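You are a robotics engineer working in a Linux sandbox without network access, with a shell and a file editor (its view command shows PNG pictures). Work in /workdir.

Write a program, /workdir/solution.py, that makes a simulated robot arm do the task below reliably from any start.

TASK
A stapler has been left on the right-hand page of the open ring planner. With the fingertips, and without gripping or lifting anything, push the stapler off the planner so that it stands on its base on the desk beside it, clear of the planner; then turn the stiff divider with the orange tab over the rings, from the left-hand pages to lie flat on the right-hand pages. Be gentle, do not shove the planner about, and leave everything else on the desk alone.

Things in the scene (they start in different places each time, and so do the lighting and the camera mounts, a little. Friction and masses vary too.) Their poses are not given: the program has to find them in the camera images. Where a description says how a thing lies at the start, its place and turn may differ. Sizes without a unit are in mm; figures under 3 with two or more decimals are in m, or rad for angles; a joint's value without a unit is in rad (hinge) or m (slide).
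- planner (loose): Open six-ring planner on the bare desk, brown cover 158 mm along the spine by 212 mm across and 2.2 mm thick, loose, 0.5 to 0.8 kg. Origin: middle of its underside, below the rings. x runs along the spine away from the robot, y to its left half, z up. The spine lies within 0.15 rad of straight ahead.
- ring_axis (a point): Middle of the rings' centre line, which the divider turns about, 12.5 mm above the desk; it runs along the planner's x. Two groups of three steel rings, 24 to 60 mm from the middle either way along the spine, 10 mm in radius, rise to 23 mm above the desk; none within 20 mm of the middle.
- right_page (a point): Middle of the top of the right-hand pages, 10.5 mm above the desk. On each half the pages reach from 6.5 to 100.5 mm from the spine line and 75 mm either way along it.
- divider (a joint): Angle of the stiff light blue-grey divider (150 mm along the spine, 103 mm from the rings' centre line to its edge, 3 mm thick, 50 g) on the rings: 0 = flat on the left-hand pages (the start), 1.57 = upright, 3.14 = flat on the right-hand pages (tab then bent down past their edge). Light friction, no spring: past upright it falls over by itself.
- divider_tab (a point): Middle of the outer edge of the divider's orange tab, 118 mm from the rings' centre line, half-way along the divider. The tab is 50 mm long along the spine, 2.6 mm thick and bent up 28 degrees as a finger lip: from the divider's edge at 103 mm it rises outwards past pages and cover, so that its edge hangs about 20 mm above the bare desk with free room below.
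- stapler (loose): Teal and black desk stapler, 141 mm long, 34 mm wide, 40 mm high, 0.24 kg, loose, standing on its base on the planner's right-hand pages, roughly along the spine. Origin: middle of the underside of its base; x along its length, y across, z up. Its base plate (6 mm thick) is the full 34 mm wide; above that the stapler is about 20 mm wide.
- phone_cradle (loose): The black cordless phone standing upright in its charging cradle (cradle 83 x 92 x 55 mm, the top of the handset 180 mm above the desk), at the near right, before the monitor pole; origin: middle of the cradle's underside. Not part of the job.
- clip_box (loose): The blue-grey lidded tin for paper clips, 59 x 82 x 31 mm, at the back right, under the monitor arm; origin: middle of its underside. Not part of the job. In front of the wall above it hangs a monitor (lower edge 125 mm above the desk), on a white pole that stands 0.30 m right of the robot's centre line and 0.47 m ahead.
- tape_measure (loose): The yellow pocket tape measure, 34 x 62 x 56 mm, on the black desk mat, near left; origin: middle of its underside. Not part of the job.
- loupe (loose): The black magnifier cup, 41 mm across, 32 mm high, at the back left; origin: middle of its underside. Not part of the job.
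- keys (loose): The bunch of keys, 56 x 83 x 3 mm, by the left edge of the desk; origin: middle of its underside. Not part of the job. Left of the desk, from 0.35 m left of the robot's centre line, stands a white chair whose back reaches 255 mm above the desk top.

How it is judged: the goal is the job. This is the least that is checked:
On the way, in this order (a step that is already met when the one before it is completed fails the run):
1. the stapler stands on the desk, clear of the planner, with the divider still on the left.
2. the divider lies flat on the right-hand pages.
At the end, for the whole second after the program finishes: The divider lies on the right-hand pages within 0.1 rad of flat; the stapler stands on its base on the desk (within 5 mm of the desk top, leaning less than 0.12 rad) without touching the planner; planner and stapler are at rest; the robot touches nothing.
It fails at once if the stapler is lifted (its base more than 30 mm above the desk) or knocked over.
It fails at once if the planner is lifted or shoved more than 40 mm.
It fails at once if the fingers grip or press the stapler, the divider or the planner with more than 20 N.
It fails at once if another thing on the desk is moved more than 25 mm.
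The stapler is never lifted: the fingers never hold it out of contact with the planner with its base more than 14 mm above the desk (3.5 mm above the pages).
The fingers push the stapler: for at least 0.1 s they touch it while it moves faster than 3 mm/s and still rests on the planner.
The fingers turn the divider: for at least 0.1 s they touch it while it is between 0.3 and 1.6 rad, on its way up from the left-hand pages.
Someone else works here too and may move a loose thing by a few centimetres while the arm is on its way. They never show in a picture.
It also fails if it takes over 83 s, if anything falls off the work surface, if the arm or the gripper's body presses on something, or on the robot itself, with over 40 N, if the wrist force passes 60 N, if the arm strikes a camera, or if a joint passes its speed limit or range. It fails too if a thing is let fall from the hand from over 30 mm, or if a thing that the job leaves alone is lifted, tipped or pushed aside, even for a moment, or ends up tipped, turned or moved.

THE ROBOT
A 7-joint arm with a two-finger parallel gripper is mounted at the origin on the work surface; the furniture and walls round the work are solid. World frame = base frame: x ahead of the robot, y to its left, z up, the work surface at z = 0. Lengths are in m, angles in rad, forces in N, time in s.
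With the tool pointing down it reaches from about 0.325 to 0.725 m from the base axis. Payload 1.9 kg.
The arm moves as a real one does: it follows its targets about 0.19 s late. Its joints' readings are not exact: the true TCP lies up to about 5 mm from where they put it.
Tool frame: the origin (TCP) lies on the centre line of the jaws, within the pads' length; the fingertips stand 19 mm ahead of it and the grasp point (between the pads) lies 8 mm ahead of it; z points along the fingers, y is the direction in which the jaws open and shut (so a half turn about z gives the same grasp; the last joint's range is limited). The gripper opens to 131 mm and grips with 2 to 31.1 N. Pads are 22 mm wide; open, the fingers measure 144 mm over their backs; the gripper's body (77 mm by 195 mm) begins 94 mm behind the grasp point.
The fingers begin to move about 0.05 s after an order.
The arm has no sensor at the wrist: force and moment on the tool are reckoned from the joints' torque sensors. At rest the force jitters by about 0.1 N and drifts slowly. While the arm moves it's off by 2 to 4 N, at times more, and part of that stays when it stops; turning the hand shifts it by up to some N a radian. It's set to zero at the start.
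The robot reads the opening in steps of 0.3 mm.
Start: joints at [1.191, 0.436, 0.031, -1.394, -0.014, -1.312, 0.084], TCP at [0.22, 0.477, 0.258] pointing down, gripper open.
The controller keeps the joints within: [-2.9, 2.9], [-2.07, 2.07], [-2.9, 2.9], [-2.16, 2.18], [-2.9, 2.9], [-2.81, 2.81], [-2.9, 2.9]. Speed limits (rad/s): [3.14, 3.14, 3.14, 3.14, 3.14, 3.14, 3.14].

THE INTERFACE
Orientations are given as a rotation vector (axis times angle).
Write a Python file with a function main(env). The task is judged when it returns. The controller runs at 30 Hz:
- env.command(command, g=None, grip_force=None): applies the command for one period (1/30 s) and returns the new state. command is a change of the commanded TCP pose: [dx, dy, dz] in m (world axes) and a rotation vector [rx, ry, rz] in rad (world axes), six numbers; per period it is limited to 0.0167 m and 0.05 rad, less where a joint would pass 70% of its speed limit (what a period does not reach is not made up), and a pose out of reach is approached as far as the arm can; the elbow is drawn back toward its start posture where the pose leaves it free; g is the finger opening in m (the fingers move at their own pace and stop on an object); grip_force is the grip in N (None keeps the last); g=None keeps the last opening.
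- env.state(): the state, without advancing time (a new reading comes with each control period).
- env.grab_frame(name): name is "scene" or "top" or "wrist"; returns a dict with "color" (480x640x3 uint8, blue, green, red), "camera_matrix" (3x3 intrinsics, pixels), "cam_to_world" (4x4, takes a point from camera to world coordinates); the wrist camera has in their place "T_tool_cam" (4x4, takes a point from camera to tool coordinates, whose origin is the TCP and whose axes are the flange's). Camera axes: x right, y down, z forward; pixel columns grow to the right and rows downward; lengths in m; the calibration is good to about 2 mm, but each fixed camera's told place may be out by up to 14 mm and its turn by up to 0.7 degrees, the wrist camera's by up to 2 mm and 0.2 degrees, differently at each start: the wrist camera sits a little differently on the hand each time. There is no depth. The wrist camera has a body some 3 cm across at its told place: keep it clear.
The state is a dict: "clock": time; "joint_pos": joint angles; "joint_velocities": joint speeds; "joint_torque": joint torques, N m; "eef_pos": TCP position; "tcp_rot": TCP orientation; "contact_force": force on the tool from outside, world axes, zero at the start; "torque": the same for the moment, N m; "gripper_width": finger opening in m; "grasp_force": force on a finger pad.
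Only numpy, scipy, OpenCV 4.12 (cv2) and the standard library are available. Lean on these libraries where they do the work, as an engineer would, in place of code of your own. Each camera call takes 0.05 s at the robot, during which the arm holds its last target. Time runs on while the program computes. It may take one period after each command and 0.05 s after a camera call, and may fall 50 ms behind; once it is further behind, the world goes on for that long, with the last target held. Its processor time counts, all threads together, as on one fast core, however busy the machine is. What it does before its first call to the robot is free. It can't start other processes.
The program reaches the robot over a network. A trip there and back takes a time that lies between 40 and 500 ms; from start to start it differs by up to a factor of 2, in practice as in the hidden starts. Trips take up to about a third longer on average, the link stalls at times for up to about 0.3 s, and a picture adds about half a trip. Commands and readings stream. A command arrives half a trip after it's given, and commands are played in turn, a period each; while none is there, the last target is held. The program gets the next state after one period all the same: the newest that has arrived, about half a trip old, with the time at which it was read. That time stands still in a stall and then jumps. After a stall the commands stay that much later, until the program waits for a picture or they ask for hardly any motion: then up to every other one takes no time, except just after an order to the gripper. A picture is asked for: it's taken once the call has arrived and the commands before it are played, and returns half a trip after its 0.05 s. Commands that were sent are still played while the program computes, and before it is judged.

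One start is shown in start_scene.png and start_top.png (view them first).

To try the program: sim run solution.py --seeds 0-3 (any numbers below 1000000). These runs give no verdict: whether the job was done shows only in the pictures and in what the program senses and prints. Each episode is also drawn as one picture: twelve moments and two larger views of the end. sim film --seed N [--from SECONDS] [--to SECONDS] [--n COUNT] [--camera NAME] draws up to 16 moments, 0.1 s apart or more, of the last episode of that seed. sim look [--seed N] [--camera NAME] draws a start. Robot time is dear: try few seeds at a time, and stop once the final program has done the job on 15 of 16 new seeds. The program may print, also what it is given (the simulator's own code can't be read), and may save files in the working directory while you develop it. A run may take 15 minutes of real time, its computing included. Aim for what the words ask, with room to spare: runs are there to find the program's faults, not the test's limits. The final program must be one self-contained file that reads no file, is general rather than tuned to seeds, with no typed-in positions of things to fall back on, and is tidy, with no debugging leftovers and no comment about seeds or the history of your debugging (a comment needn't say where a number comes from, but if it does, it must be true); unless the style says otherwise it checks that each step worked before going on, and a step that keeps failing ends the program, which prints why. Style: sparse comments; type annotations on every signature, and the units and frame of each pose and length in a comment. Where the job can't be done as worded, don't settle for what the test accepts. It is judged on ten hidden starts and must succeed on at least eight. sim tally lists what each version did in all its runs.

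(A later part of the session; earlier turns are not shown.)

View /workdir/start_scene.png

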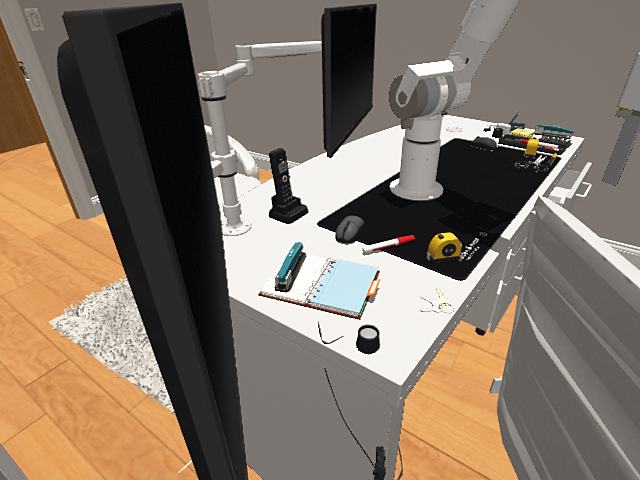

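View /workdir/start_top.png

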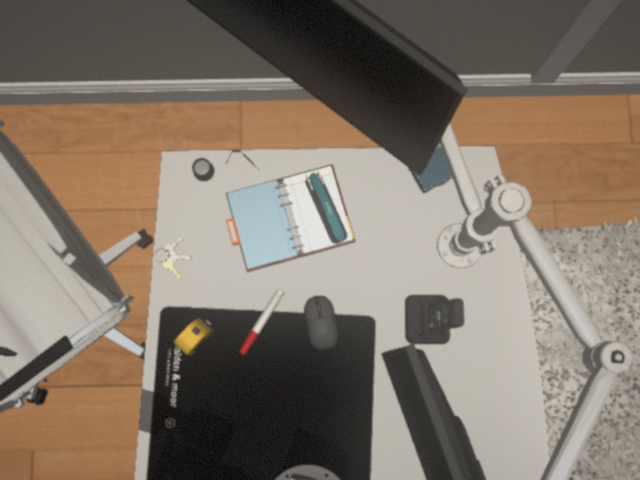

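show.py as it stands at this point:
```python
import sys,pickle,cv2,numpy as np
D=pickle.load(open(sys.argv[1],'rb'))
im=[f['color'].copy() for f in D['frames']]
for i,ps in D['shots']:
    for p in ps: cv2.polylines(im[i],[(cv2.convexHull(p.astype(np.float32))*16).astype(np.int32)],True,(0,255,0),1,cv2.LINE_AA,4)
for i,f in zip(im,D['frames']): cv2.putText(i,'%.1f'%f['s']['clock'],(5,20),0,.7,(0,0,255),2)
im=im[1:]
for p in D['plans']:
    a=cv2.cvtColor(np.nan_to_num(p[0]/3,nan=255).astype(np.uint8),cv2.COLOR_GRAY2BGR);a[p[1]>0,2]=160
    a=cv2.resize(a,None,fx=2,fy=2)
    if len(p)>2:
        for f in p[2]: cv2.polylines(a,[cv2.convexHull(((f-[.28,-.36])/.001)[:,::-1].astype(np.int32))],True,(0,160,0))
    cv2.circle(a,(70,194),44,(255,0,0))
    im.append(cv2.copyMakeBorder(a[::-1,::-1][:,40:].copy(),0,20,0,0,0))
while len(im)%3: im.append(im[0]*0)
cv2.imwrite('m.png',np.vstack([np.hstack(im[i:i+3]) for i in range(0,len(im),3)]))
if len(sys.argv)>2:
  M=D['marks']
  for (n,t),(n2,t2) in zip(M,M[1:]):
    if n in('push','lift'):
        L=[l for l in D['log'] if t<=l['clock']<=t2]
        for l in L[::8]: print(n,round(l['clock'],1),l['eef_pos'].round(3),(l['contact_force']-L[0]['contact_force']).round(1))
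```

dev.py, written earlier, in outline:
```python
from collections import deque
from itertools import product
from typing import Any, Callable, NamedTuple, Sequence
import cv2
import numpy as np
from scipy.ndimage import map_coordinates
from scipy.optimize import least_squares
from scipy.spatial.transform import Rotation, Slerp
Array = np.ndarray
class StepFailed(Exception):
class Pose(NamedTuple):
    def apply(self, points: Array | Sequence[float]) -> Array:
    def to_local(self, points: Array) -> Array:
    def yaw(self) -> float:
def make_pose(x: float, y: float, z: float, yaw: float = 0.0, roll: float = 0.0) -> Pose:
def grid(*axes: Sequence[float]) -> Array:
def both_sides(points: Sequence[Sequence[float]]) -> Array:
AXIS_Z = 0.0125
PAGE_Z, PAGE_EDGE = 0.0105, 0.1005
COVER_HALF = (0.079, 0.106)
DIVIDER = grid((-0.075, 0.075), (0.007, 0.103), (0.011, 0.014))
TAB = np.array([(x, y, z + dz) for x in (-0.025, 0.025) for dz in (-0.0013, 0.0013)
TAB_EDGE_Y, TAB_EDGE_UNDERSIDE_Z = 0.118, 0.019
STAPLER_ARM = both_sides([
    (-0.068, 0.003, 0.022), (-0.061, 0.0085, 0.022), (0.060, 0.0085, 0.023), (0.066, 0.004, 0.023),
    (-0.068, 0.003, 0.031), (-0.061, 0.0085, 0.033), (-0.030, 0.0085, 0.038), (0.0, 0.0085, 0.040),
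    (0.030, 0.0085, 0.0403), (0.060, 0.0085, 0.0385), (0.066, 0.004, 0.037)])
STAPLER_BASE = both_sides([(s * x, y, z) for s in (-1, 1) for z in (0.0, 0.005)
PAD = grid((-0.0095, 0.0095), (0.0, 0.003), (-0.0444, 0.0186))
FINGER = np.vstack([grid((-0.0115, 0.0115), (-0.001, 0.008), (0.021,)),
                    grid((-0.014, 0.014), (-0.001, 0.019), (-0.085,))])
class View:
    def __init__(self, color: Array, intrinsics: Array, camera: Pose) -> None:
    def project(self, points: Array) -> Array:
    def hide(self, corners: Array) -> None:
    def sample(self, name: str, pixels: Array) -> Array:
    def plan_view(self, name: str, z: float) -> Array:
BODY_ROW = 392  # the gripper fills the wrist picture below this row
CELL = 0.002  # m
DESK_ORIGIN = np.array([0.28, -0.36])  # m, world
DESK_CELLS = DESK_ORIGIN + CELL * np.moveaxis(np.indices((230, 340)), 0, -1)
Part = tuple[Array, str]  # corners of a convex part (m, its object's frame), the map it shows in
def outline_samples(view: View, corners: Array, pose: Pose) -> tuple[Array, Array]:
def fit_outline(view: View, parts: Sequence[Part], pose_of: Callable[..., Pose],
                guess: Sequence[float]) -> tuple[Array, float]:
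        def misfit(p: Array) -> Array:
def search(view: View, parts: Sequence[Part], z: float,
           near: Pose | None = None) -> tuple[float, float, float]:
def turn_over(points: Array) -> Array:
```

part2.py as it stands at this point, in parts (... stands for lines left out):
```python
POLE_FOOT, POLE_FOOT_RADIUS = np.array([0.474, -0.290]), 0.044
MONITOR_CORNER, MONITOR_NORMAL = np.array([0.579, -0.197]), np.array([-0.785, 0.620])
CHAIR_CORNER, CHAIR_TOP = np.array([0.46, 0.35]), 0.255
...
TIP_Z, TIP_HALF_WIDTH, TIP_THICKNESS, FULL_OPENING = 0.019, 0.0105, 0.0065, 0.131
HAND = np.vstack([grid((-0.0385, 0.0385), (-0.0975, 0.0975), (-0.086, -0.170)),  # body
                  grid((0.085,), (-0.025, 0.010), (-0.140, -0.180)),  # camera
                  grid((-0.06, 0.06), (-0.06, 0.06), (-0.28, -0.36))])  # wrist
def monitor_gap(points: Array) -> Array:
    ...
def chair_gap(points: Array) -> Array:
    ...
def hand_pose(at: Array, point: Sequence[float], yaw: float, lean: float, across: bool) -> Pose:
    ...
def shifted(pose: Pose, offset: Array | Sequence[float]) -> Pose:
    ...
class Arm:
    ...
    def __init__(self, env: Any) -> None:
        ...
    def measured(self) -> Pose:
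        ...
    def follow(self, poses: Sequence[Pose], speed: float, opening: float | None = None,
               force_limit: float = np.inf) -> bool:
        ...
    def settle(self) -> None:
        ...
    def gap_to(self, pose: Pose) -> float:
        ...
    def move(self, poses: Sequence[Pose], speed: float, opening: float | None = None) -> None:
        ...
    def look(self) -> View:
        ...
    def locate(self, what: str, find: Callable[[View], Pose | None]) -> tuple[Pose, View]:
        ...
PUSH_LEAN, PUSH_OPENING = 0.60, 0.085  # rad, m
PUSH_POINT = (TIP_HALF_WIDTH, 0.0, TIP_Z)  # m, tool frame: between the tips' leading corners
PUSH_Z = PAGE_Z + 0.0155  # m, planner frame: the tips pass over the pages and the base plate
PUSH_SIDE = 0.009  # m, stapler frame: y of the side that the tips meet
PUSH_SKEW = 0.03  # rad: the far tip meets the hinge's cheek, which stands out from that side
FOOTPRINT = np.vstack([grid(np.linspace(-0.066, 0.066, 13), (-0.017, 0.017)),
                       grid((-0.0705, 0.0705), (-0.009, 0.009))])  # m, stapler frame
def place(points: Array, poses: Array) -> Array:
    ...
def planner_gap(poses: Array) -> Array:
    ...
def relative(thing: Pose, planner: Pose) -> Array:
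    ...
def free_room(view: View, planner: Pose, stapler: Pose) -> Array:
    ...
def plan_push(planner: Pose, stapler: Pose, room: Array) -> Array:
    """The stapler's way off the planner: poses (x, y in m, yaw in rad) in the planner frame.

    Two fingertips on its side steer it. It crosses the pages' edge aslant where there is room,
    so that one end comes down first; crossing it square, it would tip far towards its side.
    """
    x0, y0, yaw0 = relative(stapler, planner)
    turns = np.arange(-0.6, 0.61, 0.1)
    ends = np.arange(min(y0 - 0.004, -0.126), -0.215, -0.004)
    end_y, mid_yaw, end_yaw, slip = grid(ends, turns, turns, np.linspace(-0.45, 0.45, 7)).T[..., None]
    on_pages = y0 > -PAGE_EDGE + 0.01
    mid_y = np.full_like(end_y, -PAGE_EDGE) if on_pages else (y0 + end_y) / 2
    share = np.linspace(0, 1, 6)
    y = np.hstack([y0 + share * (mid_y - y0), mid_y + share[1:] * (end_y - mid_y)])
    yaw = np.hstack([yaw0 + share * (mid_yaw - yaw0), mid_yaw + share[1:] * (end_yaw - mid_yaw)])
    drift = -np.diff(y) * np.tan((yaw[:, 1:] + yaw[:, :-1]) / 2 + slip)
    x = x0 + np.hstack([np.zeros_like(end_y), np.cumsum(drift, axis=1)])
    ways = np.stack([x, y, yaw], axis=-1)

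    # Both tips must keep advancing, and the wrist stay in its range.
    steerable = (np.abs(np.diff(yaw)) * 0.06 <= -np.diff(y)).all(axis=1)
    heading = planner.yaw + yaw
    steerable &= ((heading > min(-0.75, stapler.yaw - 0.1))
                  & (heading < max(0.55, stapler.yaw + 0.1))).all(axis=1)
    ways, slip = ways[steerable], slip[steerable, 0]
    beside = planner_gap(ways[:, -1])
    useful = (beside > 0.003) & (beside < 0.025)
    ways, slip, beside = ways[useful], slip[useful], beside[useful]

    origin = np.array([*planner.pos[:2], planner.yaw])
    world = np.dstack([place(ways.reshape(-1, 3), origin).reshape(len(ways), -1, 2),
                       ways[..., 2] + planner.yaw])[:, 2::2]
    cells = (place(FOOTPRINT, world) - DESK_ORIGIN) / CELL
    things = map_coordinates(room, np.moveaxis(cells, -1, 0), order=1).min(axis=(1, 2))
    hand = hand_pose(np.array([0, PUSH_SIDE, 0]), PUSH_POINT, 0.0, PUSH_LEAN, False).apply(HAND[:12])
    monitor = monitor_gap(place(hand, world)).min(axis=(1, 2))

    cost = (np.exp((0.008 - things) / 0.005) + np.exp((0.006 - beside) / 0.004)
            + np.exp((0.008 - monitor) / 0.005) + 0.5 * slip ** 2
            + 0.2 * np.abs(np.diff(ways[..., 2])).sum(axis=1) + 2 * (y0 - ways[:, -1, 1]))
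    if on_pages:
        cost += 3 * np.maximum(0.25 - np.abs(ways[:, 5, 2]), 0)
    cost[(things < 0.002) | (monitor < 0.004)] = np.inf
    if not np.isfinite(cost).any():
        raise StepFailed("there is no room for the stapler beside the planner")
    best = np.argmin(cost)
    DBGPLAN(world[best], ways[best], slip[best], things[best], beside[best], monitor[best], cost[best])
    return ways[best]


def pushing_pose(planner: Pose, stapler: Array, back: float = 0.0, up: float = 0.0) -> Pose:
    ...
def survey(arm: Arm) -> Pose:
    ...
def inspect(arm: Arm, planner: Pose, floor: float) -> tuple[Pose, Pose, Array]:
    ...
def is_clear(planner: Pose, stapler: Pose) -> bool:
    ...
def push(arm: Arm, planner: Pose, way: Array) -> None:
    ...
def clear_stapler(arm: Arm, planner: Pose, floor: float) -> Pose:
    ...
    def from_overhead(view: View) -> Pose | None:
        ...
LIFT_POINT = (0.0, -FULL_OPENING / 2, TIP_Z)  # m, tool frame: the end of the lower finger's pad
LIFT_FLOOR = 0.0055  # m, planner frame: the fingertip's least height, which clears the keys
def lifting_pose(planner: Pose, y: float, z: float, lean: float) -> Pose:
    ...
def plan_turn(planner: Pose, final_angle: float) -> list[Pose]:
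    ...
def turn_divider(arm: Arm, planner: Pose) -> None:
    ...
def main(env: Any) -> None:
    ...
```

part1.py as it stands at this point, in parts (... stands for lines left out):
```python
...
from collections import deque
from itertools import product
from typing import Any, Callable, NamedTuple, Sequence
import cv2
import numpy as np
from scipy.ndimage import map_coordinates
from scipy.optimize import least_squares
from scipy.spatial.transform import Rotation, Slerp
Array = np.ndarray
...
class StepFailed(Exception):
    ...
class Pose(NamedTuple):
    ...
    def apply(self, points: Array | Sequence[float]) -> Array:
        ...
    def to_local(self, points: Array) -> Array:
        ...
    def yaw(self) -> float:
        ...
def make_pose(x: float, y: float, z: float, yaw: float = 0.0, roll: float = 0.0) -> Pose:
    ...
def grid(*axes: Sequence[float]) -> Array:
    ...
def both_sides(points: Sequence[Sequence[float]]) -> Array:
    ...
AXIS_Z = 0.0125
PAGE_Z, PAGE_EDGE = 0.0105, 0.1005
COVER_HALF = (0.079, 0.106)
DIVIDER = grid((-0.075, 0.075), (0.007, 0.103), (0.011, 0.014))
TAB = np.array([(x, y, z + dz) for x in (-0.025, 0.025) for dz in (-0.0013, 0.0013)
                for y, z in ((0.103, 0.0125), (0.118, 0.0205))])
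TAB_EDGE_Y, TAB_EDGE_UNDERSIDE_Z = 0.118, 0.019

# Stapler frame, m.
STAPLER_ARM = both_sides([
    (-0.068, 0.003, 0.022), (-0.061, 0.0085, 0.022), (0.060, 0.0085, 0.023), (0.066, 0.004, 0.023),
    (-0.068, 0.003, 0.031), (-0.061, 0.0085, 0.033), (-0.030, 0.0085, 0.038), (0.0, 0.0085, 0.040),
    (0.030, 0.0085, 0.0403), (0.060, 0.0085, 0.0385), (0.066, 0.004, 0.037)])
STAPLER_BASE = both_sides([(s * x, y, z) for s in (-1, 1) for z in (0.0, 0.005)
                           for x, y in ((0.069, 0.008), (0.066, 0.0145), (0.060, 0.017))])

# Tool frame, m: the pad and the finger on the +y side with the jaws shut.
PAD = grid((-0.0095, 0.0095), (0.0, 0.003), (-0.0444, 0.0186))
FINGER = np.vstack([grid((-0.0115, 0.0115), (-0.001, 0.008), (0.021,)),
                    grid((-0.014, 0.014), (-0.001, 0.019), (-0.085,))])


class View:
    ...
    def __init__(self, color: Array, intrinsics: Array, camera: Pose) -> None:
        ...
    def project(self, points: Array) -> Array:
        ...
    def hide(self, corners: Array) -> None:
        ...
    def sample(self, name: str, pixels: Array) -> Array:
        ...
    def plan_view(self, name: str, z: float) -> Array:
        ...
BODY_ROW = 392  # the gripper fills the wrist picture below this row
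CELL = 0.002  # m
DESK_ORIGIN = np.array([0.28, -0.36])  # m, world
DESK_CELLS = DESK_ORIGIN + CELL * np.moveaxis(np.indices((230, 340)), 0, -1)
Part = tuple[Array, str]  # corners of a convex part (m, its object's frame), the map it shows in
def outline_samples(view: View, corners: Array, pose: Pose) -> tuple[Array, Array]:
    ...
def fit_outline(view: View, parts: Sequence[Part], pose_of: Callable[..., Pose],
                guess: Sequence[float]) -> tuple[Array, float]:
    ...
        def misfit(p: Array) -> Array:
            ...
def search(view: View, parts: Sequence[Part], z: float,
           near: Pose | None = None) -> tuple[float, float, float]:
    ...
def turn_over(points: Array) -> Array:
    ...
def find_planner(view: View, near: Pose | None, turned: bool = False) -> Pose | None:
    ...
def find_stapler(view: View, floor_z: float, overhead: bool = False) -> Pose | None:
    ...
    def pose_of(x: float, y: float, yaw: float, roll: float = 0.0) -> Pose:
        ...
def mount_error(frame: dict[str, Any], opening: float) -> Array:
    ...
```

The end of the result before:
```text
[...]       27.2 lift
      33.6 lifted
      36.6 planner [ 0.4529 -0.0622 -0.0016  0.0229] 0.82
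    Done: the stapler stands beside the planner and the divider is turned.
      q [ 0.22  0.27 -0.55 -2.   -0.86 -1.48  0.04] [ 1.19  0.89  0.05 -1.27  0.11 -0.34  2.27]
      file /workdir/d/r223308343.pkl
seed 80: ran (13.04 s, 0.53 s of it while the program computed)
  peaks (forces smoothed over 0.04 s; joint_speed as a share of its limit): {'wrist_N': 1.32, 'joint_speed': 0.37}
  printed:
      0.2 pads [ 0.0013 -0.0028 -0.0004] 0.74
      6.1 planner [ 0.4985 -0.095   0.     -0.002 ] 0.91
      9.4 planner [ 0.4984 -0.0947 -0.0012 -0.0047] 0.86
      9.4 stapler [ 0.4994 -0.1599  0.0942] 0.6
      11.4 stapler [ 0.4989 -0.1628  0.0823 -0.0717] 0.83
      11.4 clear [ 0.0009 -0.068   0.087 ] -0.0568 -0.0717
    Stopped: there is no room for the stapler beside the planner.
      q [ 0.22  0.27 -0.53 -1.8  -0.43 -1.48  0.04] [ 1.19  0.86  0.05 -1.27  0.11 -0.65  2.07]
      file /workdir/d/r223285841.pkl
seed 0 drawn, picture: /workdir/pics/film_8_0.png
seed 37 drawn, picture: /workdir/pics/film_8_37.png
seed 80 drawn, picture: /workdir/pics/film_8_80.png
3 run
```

```bash
cd /workdir; python3 show.py d/r223285841.pkl; cp m.png m2.png; python3 show.py d/r223308343.pkl; sim film --seed 37 --from 15 --to 21 --n 16
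```

View /workdir/m.png

View /workdir/m2.png

View /workdir/pics/film_8_37.png

```text
picture: /workdir/pics/part_0_37.png
```

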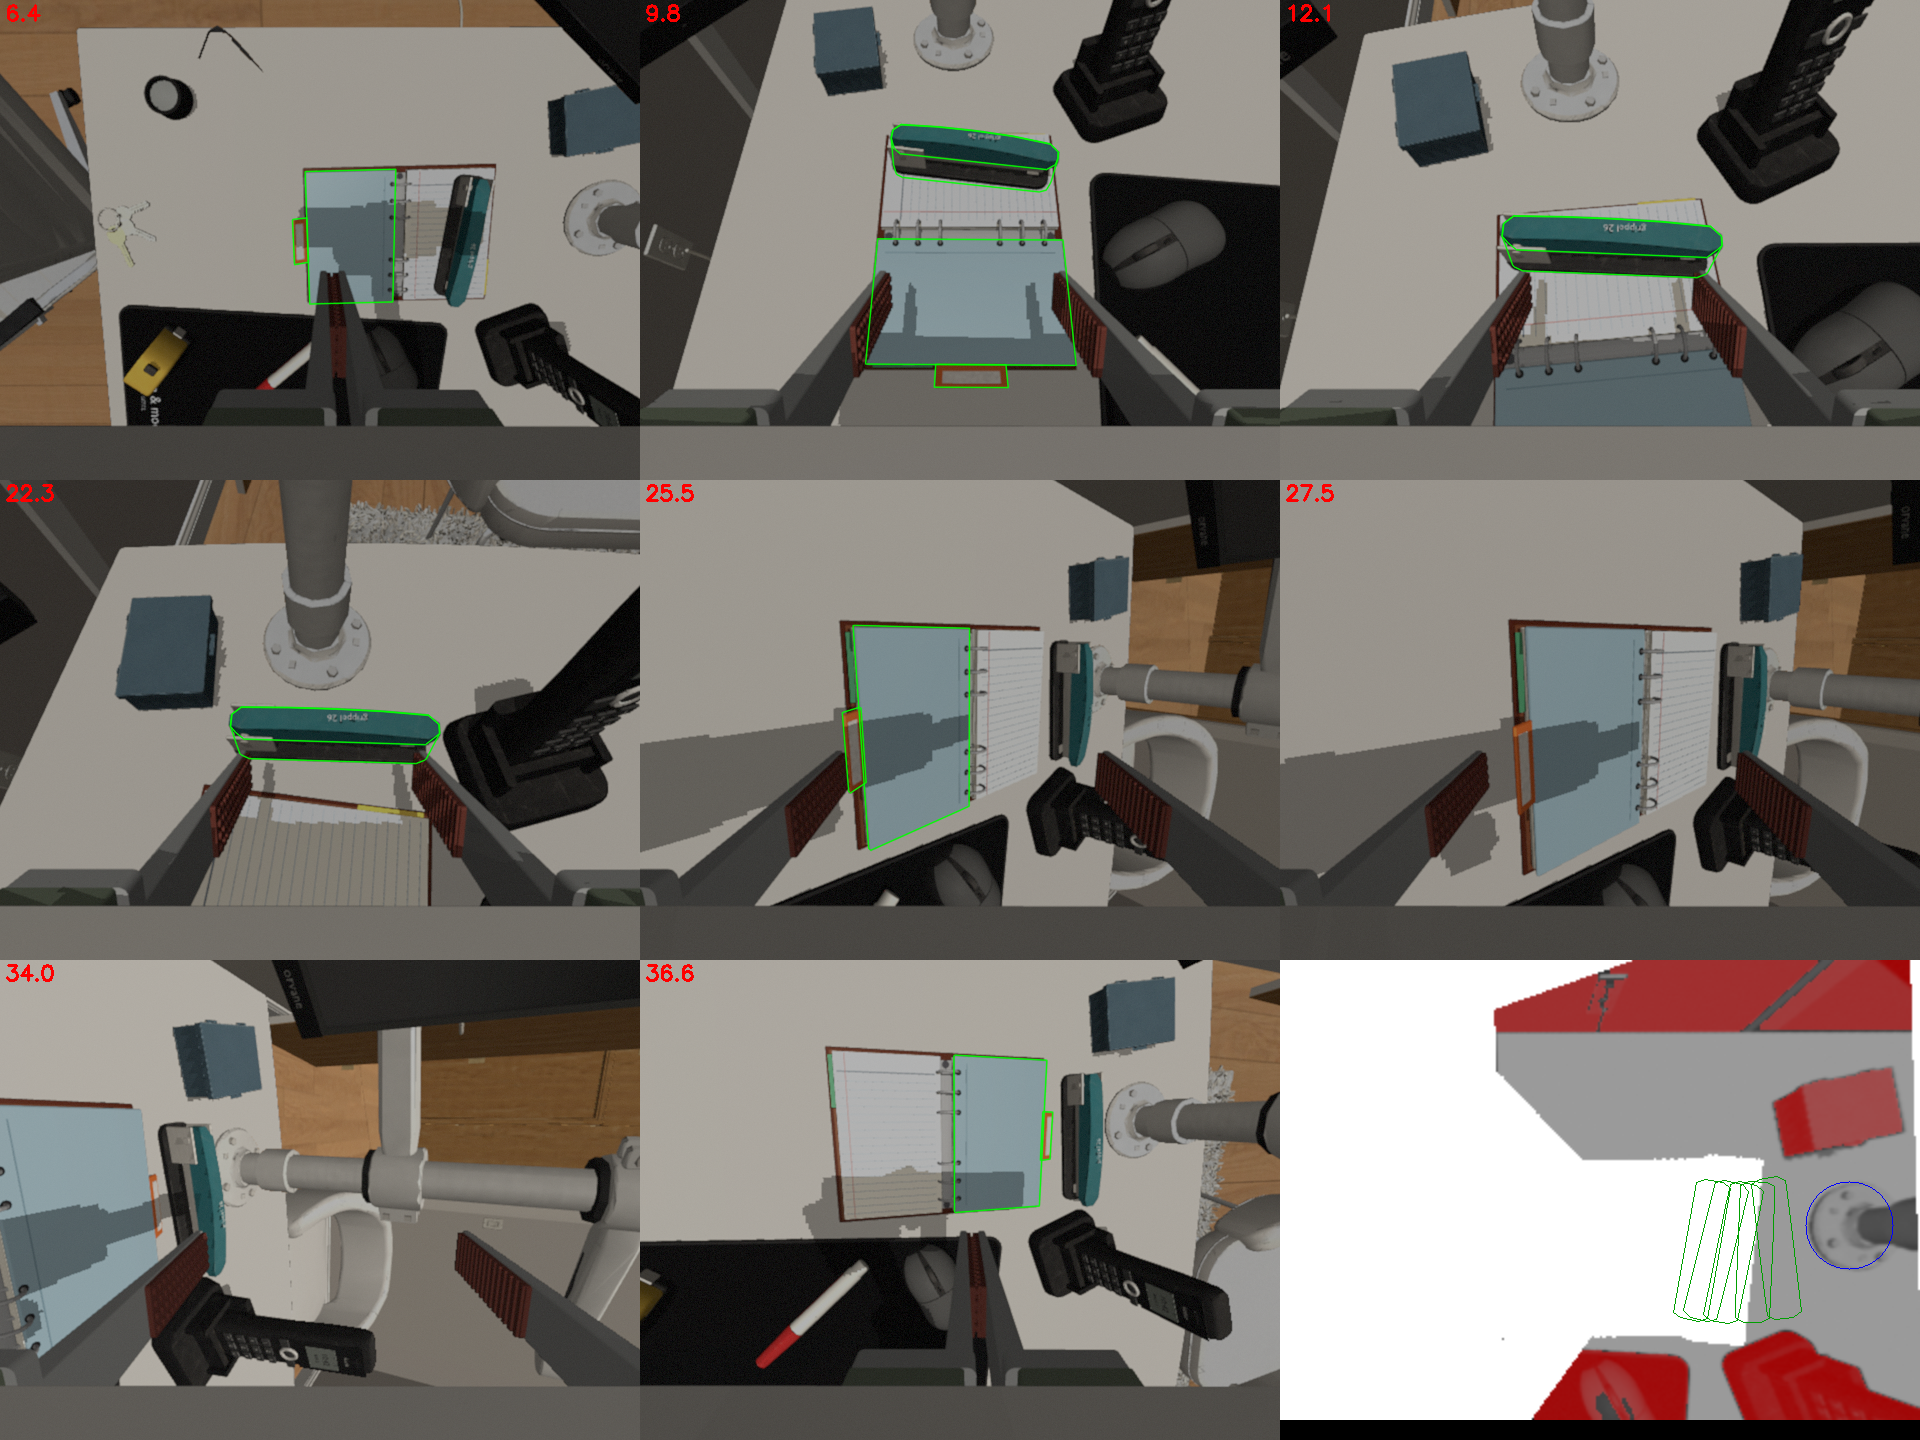

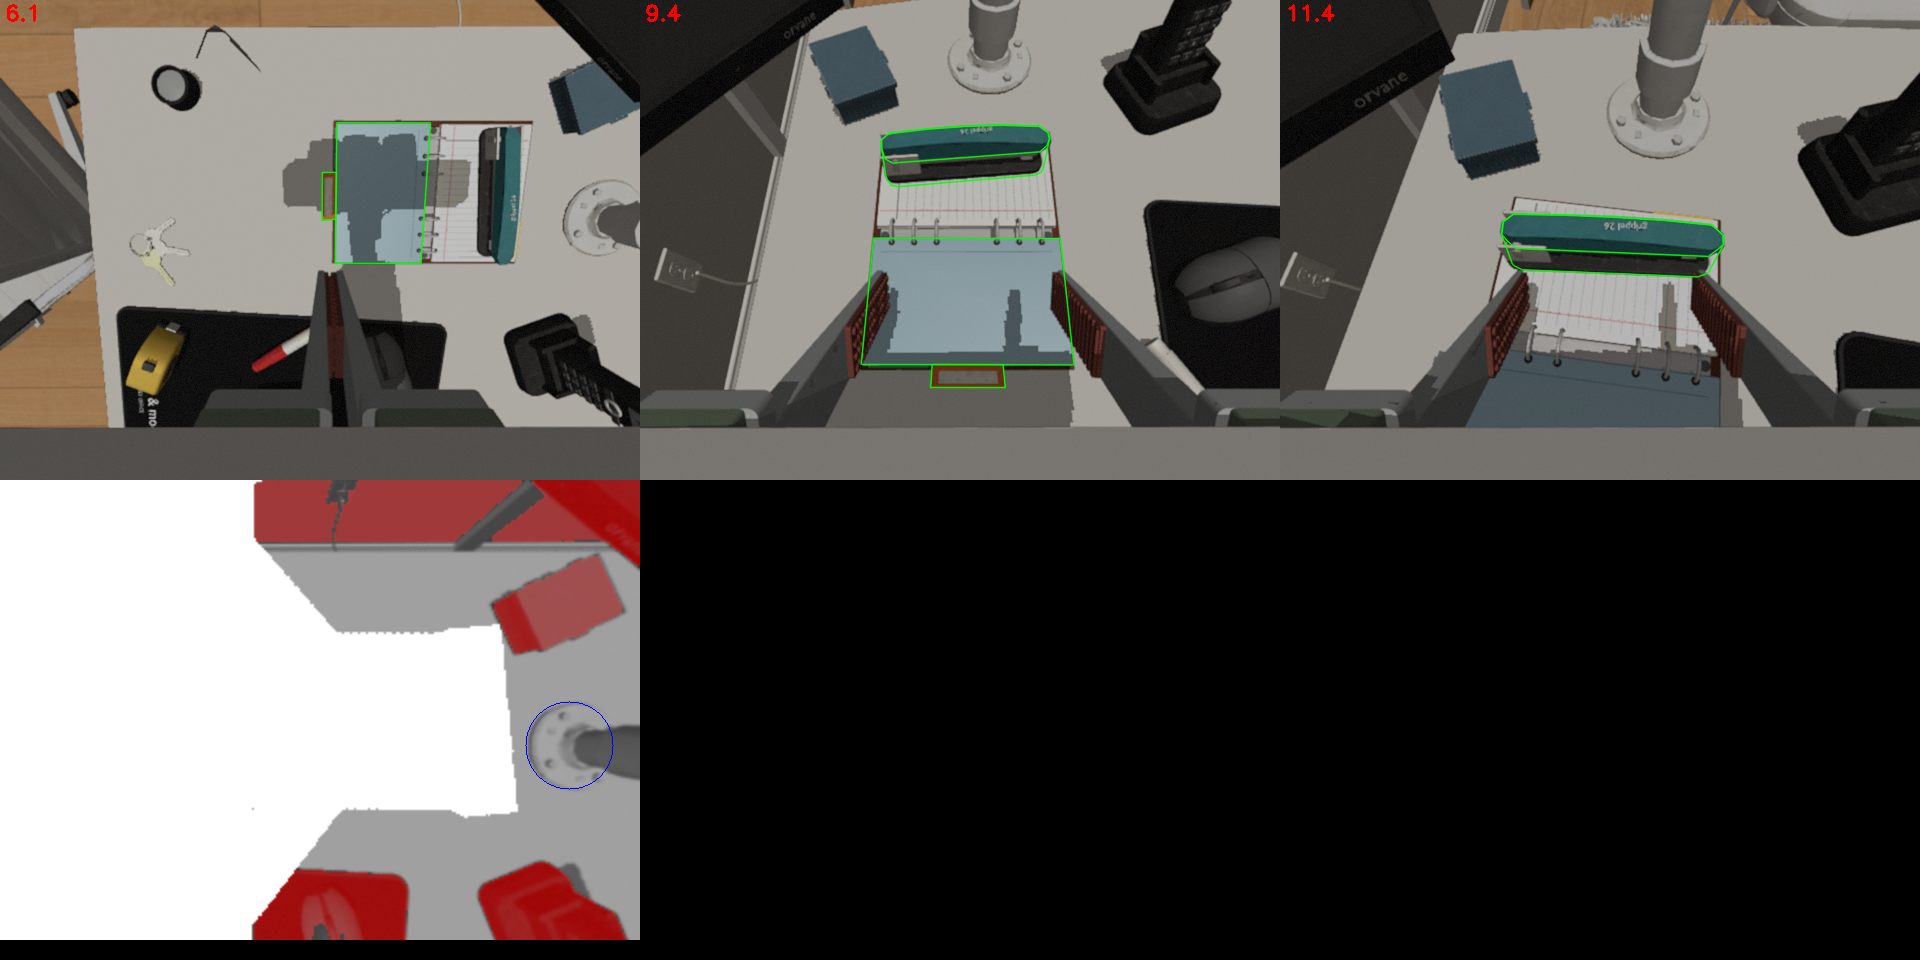

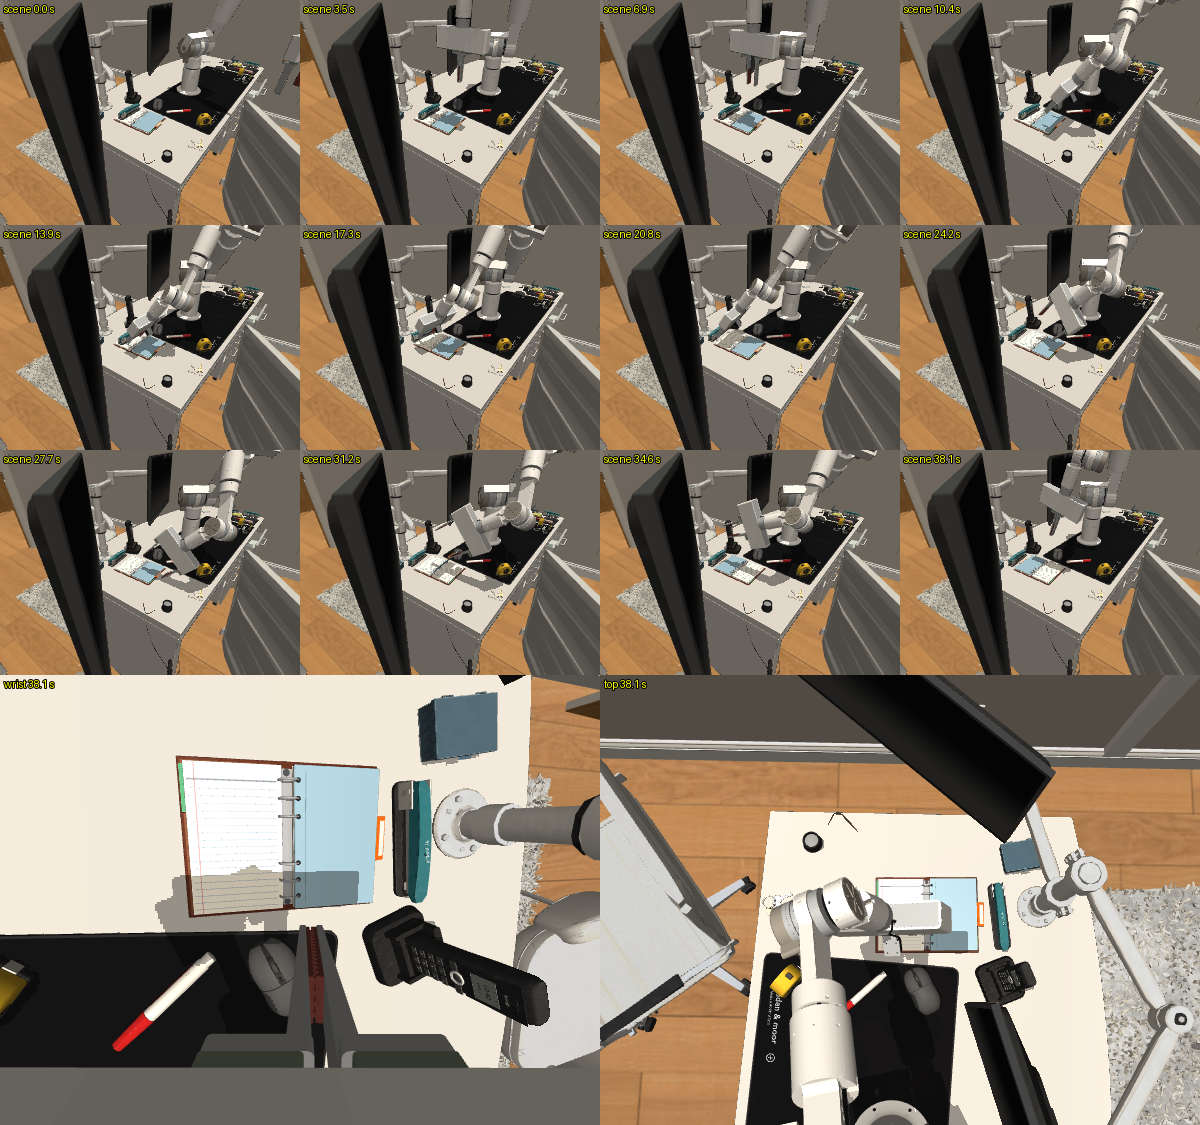

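View /workdir/pics/part_0_37.png

```bash
cd /workdir; cat > stats.py <<'E'
import dev as m,pickle,glob,cv2,numpy as np,sys,io,contextlib
from scipy.spatial.transform import Rotation as R
np.set_printoptions(precision=3,suppress=True,linewidth=200)
f=pickle.load(open(glob.glob('d/p0*')[0],'rb'))['top'];M=f['cam_to_world']
m.BODY_ROW=480;m.DBG=lambda*a:0
def view(s,d=np.zeros(3)): return m.View(cv2.imread(f'L/{s}.png'),f['camera_matrix'],m.Pose(M[:3,3]+d,R.from_matrix(M[:3,:3])))
def hp(v):
    a=np.nan_to_num(v.plan_view('dark',0.003)).astype(np.float32);return a-cv2.GaussianBlur(a,(0,0),3)
v=view(0);p=m.find_planner(v,None);d0=np.r_[np.array([.5293,-.031])-m.search(v,[(m.DIVIDER,'blue'),(m.TAB,'orange')],.0125)[:2],0]
ref=hp(view(0,d0))[70:124,28:64]
out=[];tiles=[]
for s in range(100):
    _,_,_,(c,r)=cv2.minMaxLoc(cv2.matchTemplate(hp(view(s))[45:150,3:90],ref,cv2.TM_CCOEFF_NORMED))
    v=view(s,np.array([25-r,25-c,0])*.002)
    parts=[(m.DIVIDER,'blue'),(m.TAB,'orange')];po=lambda x,y,a:m.make_pose(x,y,0,a)
    x,ag=m.fit_outline(v,parts,po,m.search(v,parts,.0125));p=po(*x)
    st=m.make_pose(*(lambda t:(t[0],t[1],.0105,t[2]))(m.search(v,[(m.STAPLER_ARM,'green')],.045)))
    room=m.free_room(v,p,st);out.append((s,p,st,room,m._D['plans'][-1]))
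pickle.dump(out,open('d/stats.pk','wb'))
E
cat > stats2.py <<'E'
import dev as m,pickle,numpy as np,time
np.set_printoptions(precision=3,suppress=True,linewidth=200)
m._D['plans'].append([])
for s,p,st,room,_ in pickle.load(open('d/stats.pk','rb')):
    r=[];m.DBGPLAN=lambda w,way,*a:r.extend([way,a]);t=time.time()
    try:
        m.plan_push(p,st,room)
        if r[1][-1]>0.9 or min(r[1][1:4])<.01: print(s,p.pos[:2],round(p.yaw,2),r[0][0],r[0][5],r[0][-1],np.array(r[1]),round(time.time()-t,2))
    except m.StepFailed: print(s,p.pos[:2],round(p.yaw,2),m.relative(st,p),'NO ROOM')
E
python3 stats.py; python3 stats2.py
```

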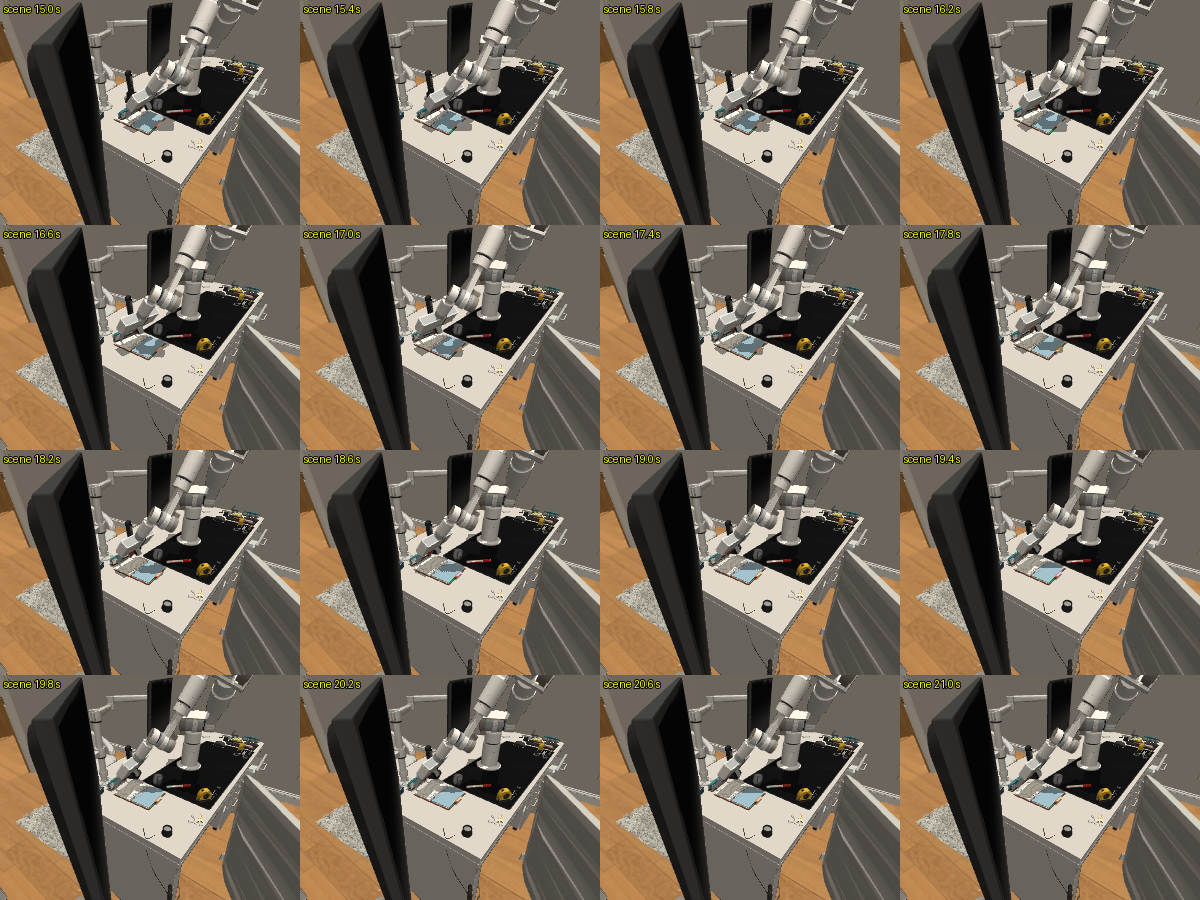

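```text
11 [ 0.47  -0.067] -0.15 [-0.005 -0.06  -0.086] [ 0.005 -0.101  0.3  ] [ 0.025 -0.146  0.2  ] [0.15  0.014 0.01  0.028 0.949] 0.1
14 [ 0.488 -0.093] -0.33 [ 0.001 -0.064  0.088] NO ROOM
21 [ 0.468 -0.076] -0.16 [-0.003 -0.058 -0.142] [ 0.001 -0.101  0.3  ] [ 0.012 -0.146  0.2  ] [-0.     0.008  0.008  0.036  1.86 ] 0.11
23 [ 0.513 -0.079] -0.64 [-0.002 -0.06  -0.077] [-0.014 -0.101  0.4  ] [-0.027 -0.15  -0.   ] [-0.45   0.014  0.014  0.042  0.924] 0.05
39 [ 0.504 -0.08 ] -0.06 [-0.001 -0.06  -0.06 ] [-0.012 -0.101  0.4  ] [-0.023 -0.142 -0.   ] [-0.45   0.009  0.006  0.015  2.537] 0.12
57 [0.47  0.078] 0.0 [-0.002 -0.066  0.058] [ 0.029 -0.101  0.5  ] [ 0.068 -0.166 -0.4  ] [0.45  0.003 0.006 0.018 4.537] 0.1
Traceback (most recent call last):
  File "/workdir/stats2.py", line 7, in <module>
    m.plan_push(p,st,room)
    ~~~~~~~~~~~^^^^^^^^^^^
  File "/workdir/dev.py", line 426, in plan_push
    end_y, mid_yaw, end_yaw, slip = grid(ends, turns, turns, np.linspace(-0.45, 0.45, 7)).T[..., None]
    ^^^^^^^^^^^^^^^^^^^^^^^^^^^^^
ValueError: not enough values to unpack (expected 4, got 0)
```

```bash
cd /workdir; sed -i 's/ends = np.arange(min(y0 - 0.004, -0.126), -0.215, -0.004)/ends = min(y0 - 0.004, -0.126) - np.arange(0.0, 0.08, 0.003)/' part2.py; sh mk.sh; sed -i "s/except m.StepFailed:/except Exception as e: print(repr(e),end=' ');/" stats2.py; python3 stats2.py; sim film --seed 37 --from 15.6 --to 19 --n 16 --camera wrist
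```

View /workdir/pics/part_1_37.png

```text
11 [ 0.47  -0.067] -0.15 [-0.005 -0.06  -0.086] [ 0.005 -0.101  0.3  ] [ 0.025 -0.147  0.2  ] [0.15  0.013 0.011 0.027 0.953] 0.12
14 [ 0.488 -0.093] -0.33 [ 0.001 -0.064  0.088] [-0.025 -0.101 -0.4  ] [-0.058 -0.132 -0.3  ] [-0.45   0.003  0.003  0.026  5.341] 0.11
21 [ 0.468 -0.076] -0.16 [-0.003 -0.058 -0.142] [ 0.001 -0.101  0.3  ] [ 0.012 -0.144  0.2  ] [-0.     0.01   0.006  0.037  1.9  ] 0.13
23 [ 0.513 -0.079] -0.64 [-0.002 -0.06  -0.077] [-0.014 -0.101  0.4  ] [-0.027 -0.15  -0.   ] [-0.45   0.014  0.014  0.042  0.924] 0.06
39 [ 0.504 -0.08 ] -0.06 [-0.001 -0.06  -0.06 ] [-0.012 -0.101  0.4  ] [-0.024 -0.144 -0.   ] [-0.45   0.007  0.008  0.014  2.617] 0.15
57 [0.47  0.078] 0.0 [-0.002 -0.066  0.058] [ 0.029 -0.101  0.5  ] [ 0.067 -0.165 -0.4  ] [0.45  0.003 0.005 0.019 4.573] 0.12
ValueError('cannot reshape array of size 0 into shape (0,newaxis,2)') 64 [0.526 0.172] -0.07 [-0.052 -0.276  0.012] NO ROOM
73 [ 0.461 -0.074] -0.4 [-0.005 -0.067 -0.08 ] [-0.011 -0.101 -0.3  ] [-0.018 -0.147 -0.   ] [-0.     0.011  0.011  0.056  1.06 ] 0.09
StepFailed('there is no room for the stapler beside the planner') 80 [ 0.493 -0.095] -0.01 [ 0.    -0.067  0.069] NO ROOM
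87 [ 0.505 -0.058] 0.18 [-0.005 -0.067  0.001] [-0.022 -0.101 -0.3  ] [-0.046 -0.15  -0.   ] [-0.3    0.012  0.014  0.026  0.92 ] 0.12
StepFailed('there is no room for the stapler beside the planner') 92 [ 0.447 -0.114] -0.08 [-0.008 -0.059 -0.159] NO ROOM
93 [ 0.506 -0.078] 0.03 [-0.002 -0.066 -0.026] [-0.026 -0.101 -0.3  ] [-0.055 -0.135 -0.2  ] [-0.45   0.01   0.006  0.016  2.166] 0.12
94 [ 0.496 -0.068] -0.51 [-0.007 -0.066  0.086] [-0.002 -0.101  0.5  ] [ 0.011 -0.153  0.3  ] [-0.15   0.012  0.011  0.042  1.06 ] 0.09
ValueError('cannot reshape array of size 0 into shape (0,newaxis,2)') 95 [0.327 0.2  ] -0.08 [ 0.207 -0.211 -0.157] NO ROOM
96 [ 0.543 -0.049] -0.04 [-0.001 -0.059  0.096] [-0.024 -0.101 -0.2  ] [-0.058 -0.162  0.1  ] [-0.45   0.019  0.019  0.015  0.969] 0.13
picture: /workdir/pics/part_1_37.png
```

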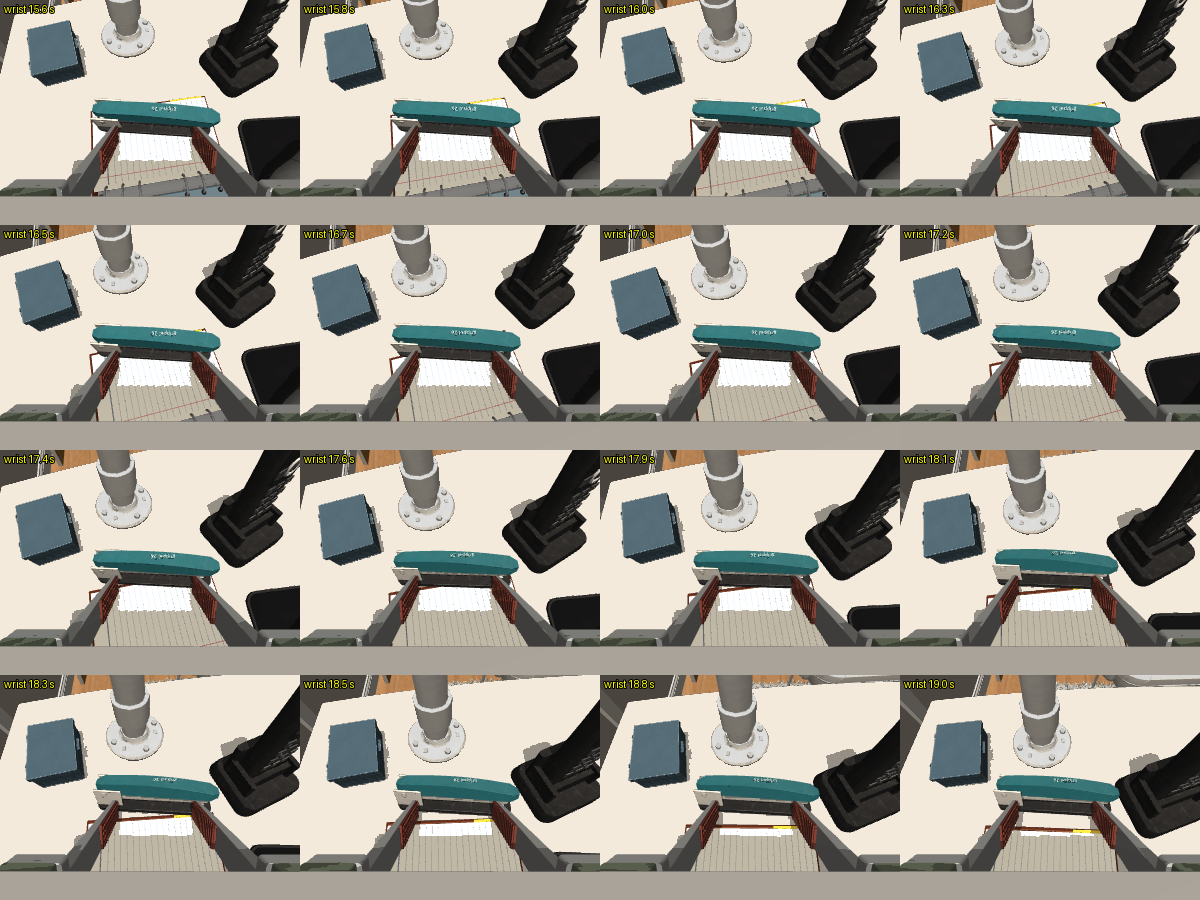

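```bash
cd /workdir; cat > bundle.py <<'E'
import dev as m,pickle,numpy as np,cv2
from scipy.spatial.transform import Rotation as R
from scipy.optimize import least_squares as LS
np.set_printoptions(precision=4,suppress=True,linewidth=200)
m.DBG=lambda*a:0
class Env:
    def __init__(s,F): s.F=F;s.i=0
    def state(s): return s.F[s.i]['s']
    def grab_frame(s,n): return s.F[s.i]
def views(fn):
    D=pickle.load(open(fn,'rb'));e=Env(D['frames']);a=m.Arm(e);V=[None]
    for e.i in range(1,len(e.F)): V.append(a.look())
    return V
if __name__=='__main__':
  G=[]
  for fn,zs,groups in (('d/r223309306.pkl',-.0013,[([1,2,3],.0105),([4,5,8],0)]),('d/r223308343.pkl',-.001,[([1,2,3],.0105),([4,5,8],0)]),('d/r223285841.pkl',-.001,[([1,2,3],.0105)])):
    V=views(fn)
    for idx,fl in groups:
        g=[]
        for i in idx:
            last={}
            def spy(f,*a,**k):
                last.update(zip(f.__code__.co_freevars,[c.cell_contents for c in f.__closure__]));return LS(f,*a,**k)
            m.least_squares=spy
            p=m.find_stapler(V[i],zs+fl,True);print(fn,i,p and (p.pos,p.rot.as_euler('ZYX')))
            if p: g.append((V[i],last['points'],last['normals'],last['edges']));q=p
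        G.append((g,zs+fl,[*q.pos[:2],q.yaw]))
  def res(x):
    r=[]
    for k,(g,z,_) in enumerate(G):
        po=m.make_pose(x[7+3*k],x[8+3*k],z,x[9+3*k])
        for v,P,N,E in g:
            P=P.copy();t=P[:,2]>.02;b=P[:,2]<.006
            P[t,2]+=x[0]+(P[t,2]-.022)/.018*(x[1]-x[0]);P[t,1]*=1+x[2];P[b,2]+=x[3];P[b,1]*=1+x[4];P[t,0]=P[t,0]*(1+x[5]);P[b,0]*=1+x[6]
            r.append(((v.project(po.apply(P))-E)*N).sum(1))
    return np.concatenate(r)
  s=LS(res,np.r_[np.zeros(7),np.ravel([g[2] for g in G])],loss='cauchy',f_scale=.7,x_scale='jac');print(s.x,np.median(abs(s.fun)))
E
python3 bundle.py
```

```text
d/r223309306.pkl 1 (array([ 0.5145, -0.0908,  0.0092]), array([-0.232 ,  0.    , -0.0788]))
d/r223309306.pkl 2 (array([ 0.5144, -0.0919,  0.0092]), array([-0.2305,  0.    , -0.1242]))
d/r223309306.pkl 3 (array([ 0.5135, -0.0904,  0.0092]), array([-0.2304,  0.    , -0.0705]))
d/r223309306.pkl 4 (array([ 0.4777, -0.1894, -0.0013]), array([-0.    ,  0.    , -0.0612]))
d/r223309306.pkl 5 (array([ 0.481 , -0.1852, -0.0013]), array([0.0489, 0.    , 0.0004]))
d/r223309306.pkl 8 (array([ 0.4794, -0.1914, -0.0013]), array([-0.0014,  0.    , -0.1284]))
d/r223308343.pkl 1 (array([ 0.4526, -0.1298,  0.0095]), array([-0.107 ,  0.    , -0.0927]))
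d/r223308343.pkl 2 (array([ 0.4494, -0.1297,  0.0095]), array([-0.1076,  0.    , -0.1304]))
d/r223308343.pkl 3 (array([ 0.4498, -0.1282,  0.0095]), array([-0.1069,  0.    , -0.0739]))
d/r223308343.pkl 4 (array([ 0.4492, -0.213 , -0.001 ]), array([ 0.1176,  0.    , -0.0679]))
d/r223308343.pkl 5 (array([ 0.4507, -0.1929,  0.0055]), array([0.1371, 0.    , 0.3918]))
d/r223308343.pkl 8 (array([ 0.4516, -0.2154, -0.001 ]), array([ 0.1201,  0.    , -0.1363]))
d/r223285841.pkl 1 (array([ 0.5001, -0.1642,  0.0095]), array([ 0.081 ,  0.    , -0.1003]))
d/r223285841.pkl 2 (array([ 0.4997, -0.164 ,  0.0095]), array([ 0.0817,  0.    , -0.1297]))
d/r223285841.pkl 3 (array([ 0.4989, -0.1627,  0.0095]), array([ 0.0822,  0.    , -0.0726]))
[ 0.0003 -0.0021  0.0252  0.0016 -0.0639  0.0115  0.0183  0.5145 -0.0887 -0.2314  0.4783 -0.1878 -0.0006  0.4503 -0.1265 -0.108   0.4498 -0.2113  0.1178  0.4991 -0.1609  0.0816] 0.38649272500322446
```

```bash
cd /workdir; python3 - <<'E'
s=open('part1.py').read()
a=s.index('STAPLER_ARM =');b=s.index('# Tool frame, m: the pad')
s=s[:a]+'''STAPLER_ARM = both_sides([
    (-0.069, 0.003, 0.022), (-0.062, 0.0087, 0.022), (0.061, 0.0087, 0.023), (0.067, 0.004, 0.023),
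    (-0.069, 0.003, 0.030), (-0.062, 0.0087, 0.032), (-0.030, 0.0087, 0.036), (0.0, 0.0087, 0.038),
    (0.030, 0.0087, 0.0382), (0.061, 0.0087, 0.0366), (0.067, 0.004, 0.035)])
STAPLER_BASE = both_sides([(s * x, y, z) for s in (-1, 1) for z in (0.0016, 0.006)
                           for x, y in ((0.070, 0.0075), (0.067, 0.0136), (0.061, 0.016))])

'''+s[b:]
s=s.replace("# Stapler frame, m.","# Stapler frame, m: the teal arm and the base plate as their outlines show in the pictures.")
open('part1.py','w').write(s)
E
sh mk.sh; cat > t2.py <<'E'
from bundle import *
V=views('d/r223197392.pkl')
for i,z in ((2,.009),(3,.009),(4,-.0015),(5,-.0015),(6,-.0015)):
    for o in (True,False):
        p=m.find_stapler(V[i],z,o);print(i,p and (p.pos,p.rot.as_euler('ZYX')))
D=pickle.load(open('d/r223197392.pkl','rb'));s=D['frames'][4]['s'];print(m.Pose(s['eef_pos'],R.from_rotvec(s['tcp_rot'])).apply(m.PUSH_POINT))
E
python3 t2.py
```

```text
2 (array([ 0.5146, -0.0889,  0.009 ]), array([-0.2321,  0.    ,  0.0006]))
2 (array([ 0.5146, -0.0889,  0.009 ]), array([-0.232,  0.   ,  0.   ]))
3 (array([ 0.5141, -0.0887,  0.009 ]), array([-0.2298,  0.    ,  0.0021]))
3 (array([ 0.5141, -0.0888,  0.009 ]), array([-0.2297,  0.    ,  0.    ]))
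4 (array([ 0.4786, -0.1865,  0.0044]), array([-0.0599, -0.    ,  0.3524]))
4 None
5 (array([ 0.4797, -0.1879, -0.0014]), array([-0.0344,  0.    ,  0.0077]))
5 (array([ 0.4796, -0.1882, -0.0015]), array([-0.0342,  0.    ,  0.    ]))
6 (array([ 0.4792, -0.1868, -0.0011]), array([-0.0306,  0.    ,  0.0232]))
6 (array([ 0.4789, -0.1881, -0.0015]), array([-0.0306,  0.    ,  0.    ]))
[ 0.4783 -0.1847  0.0242]
```

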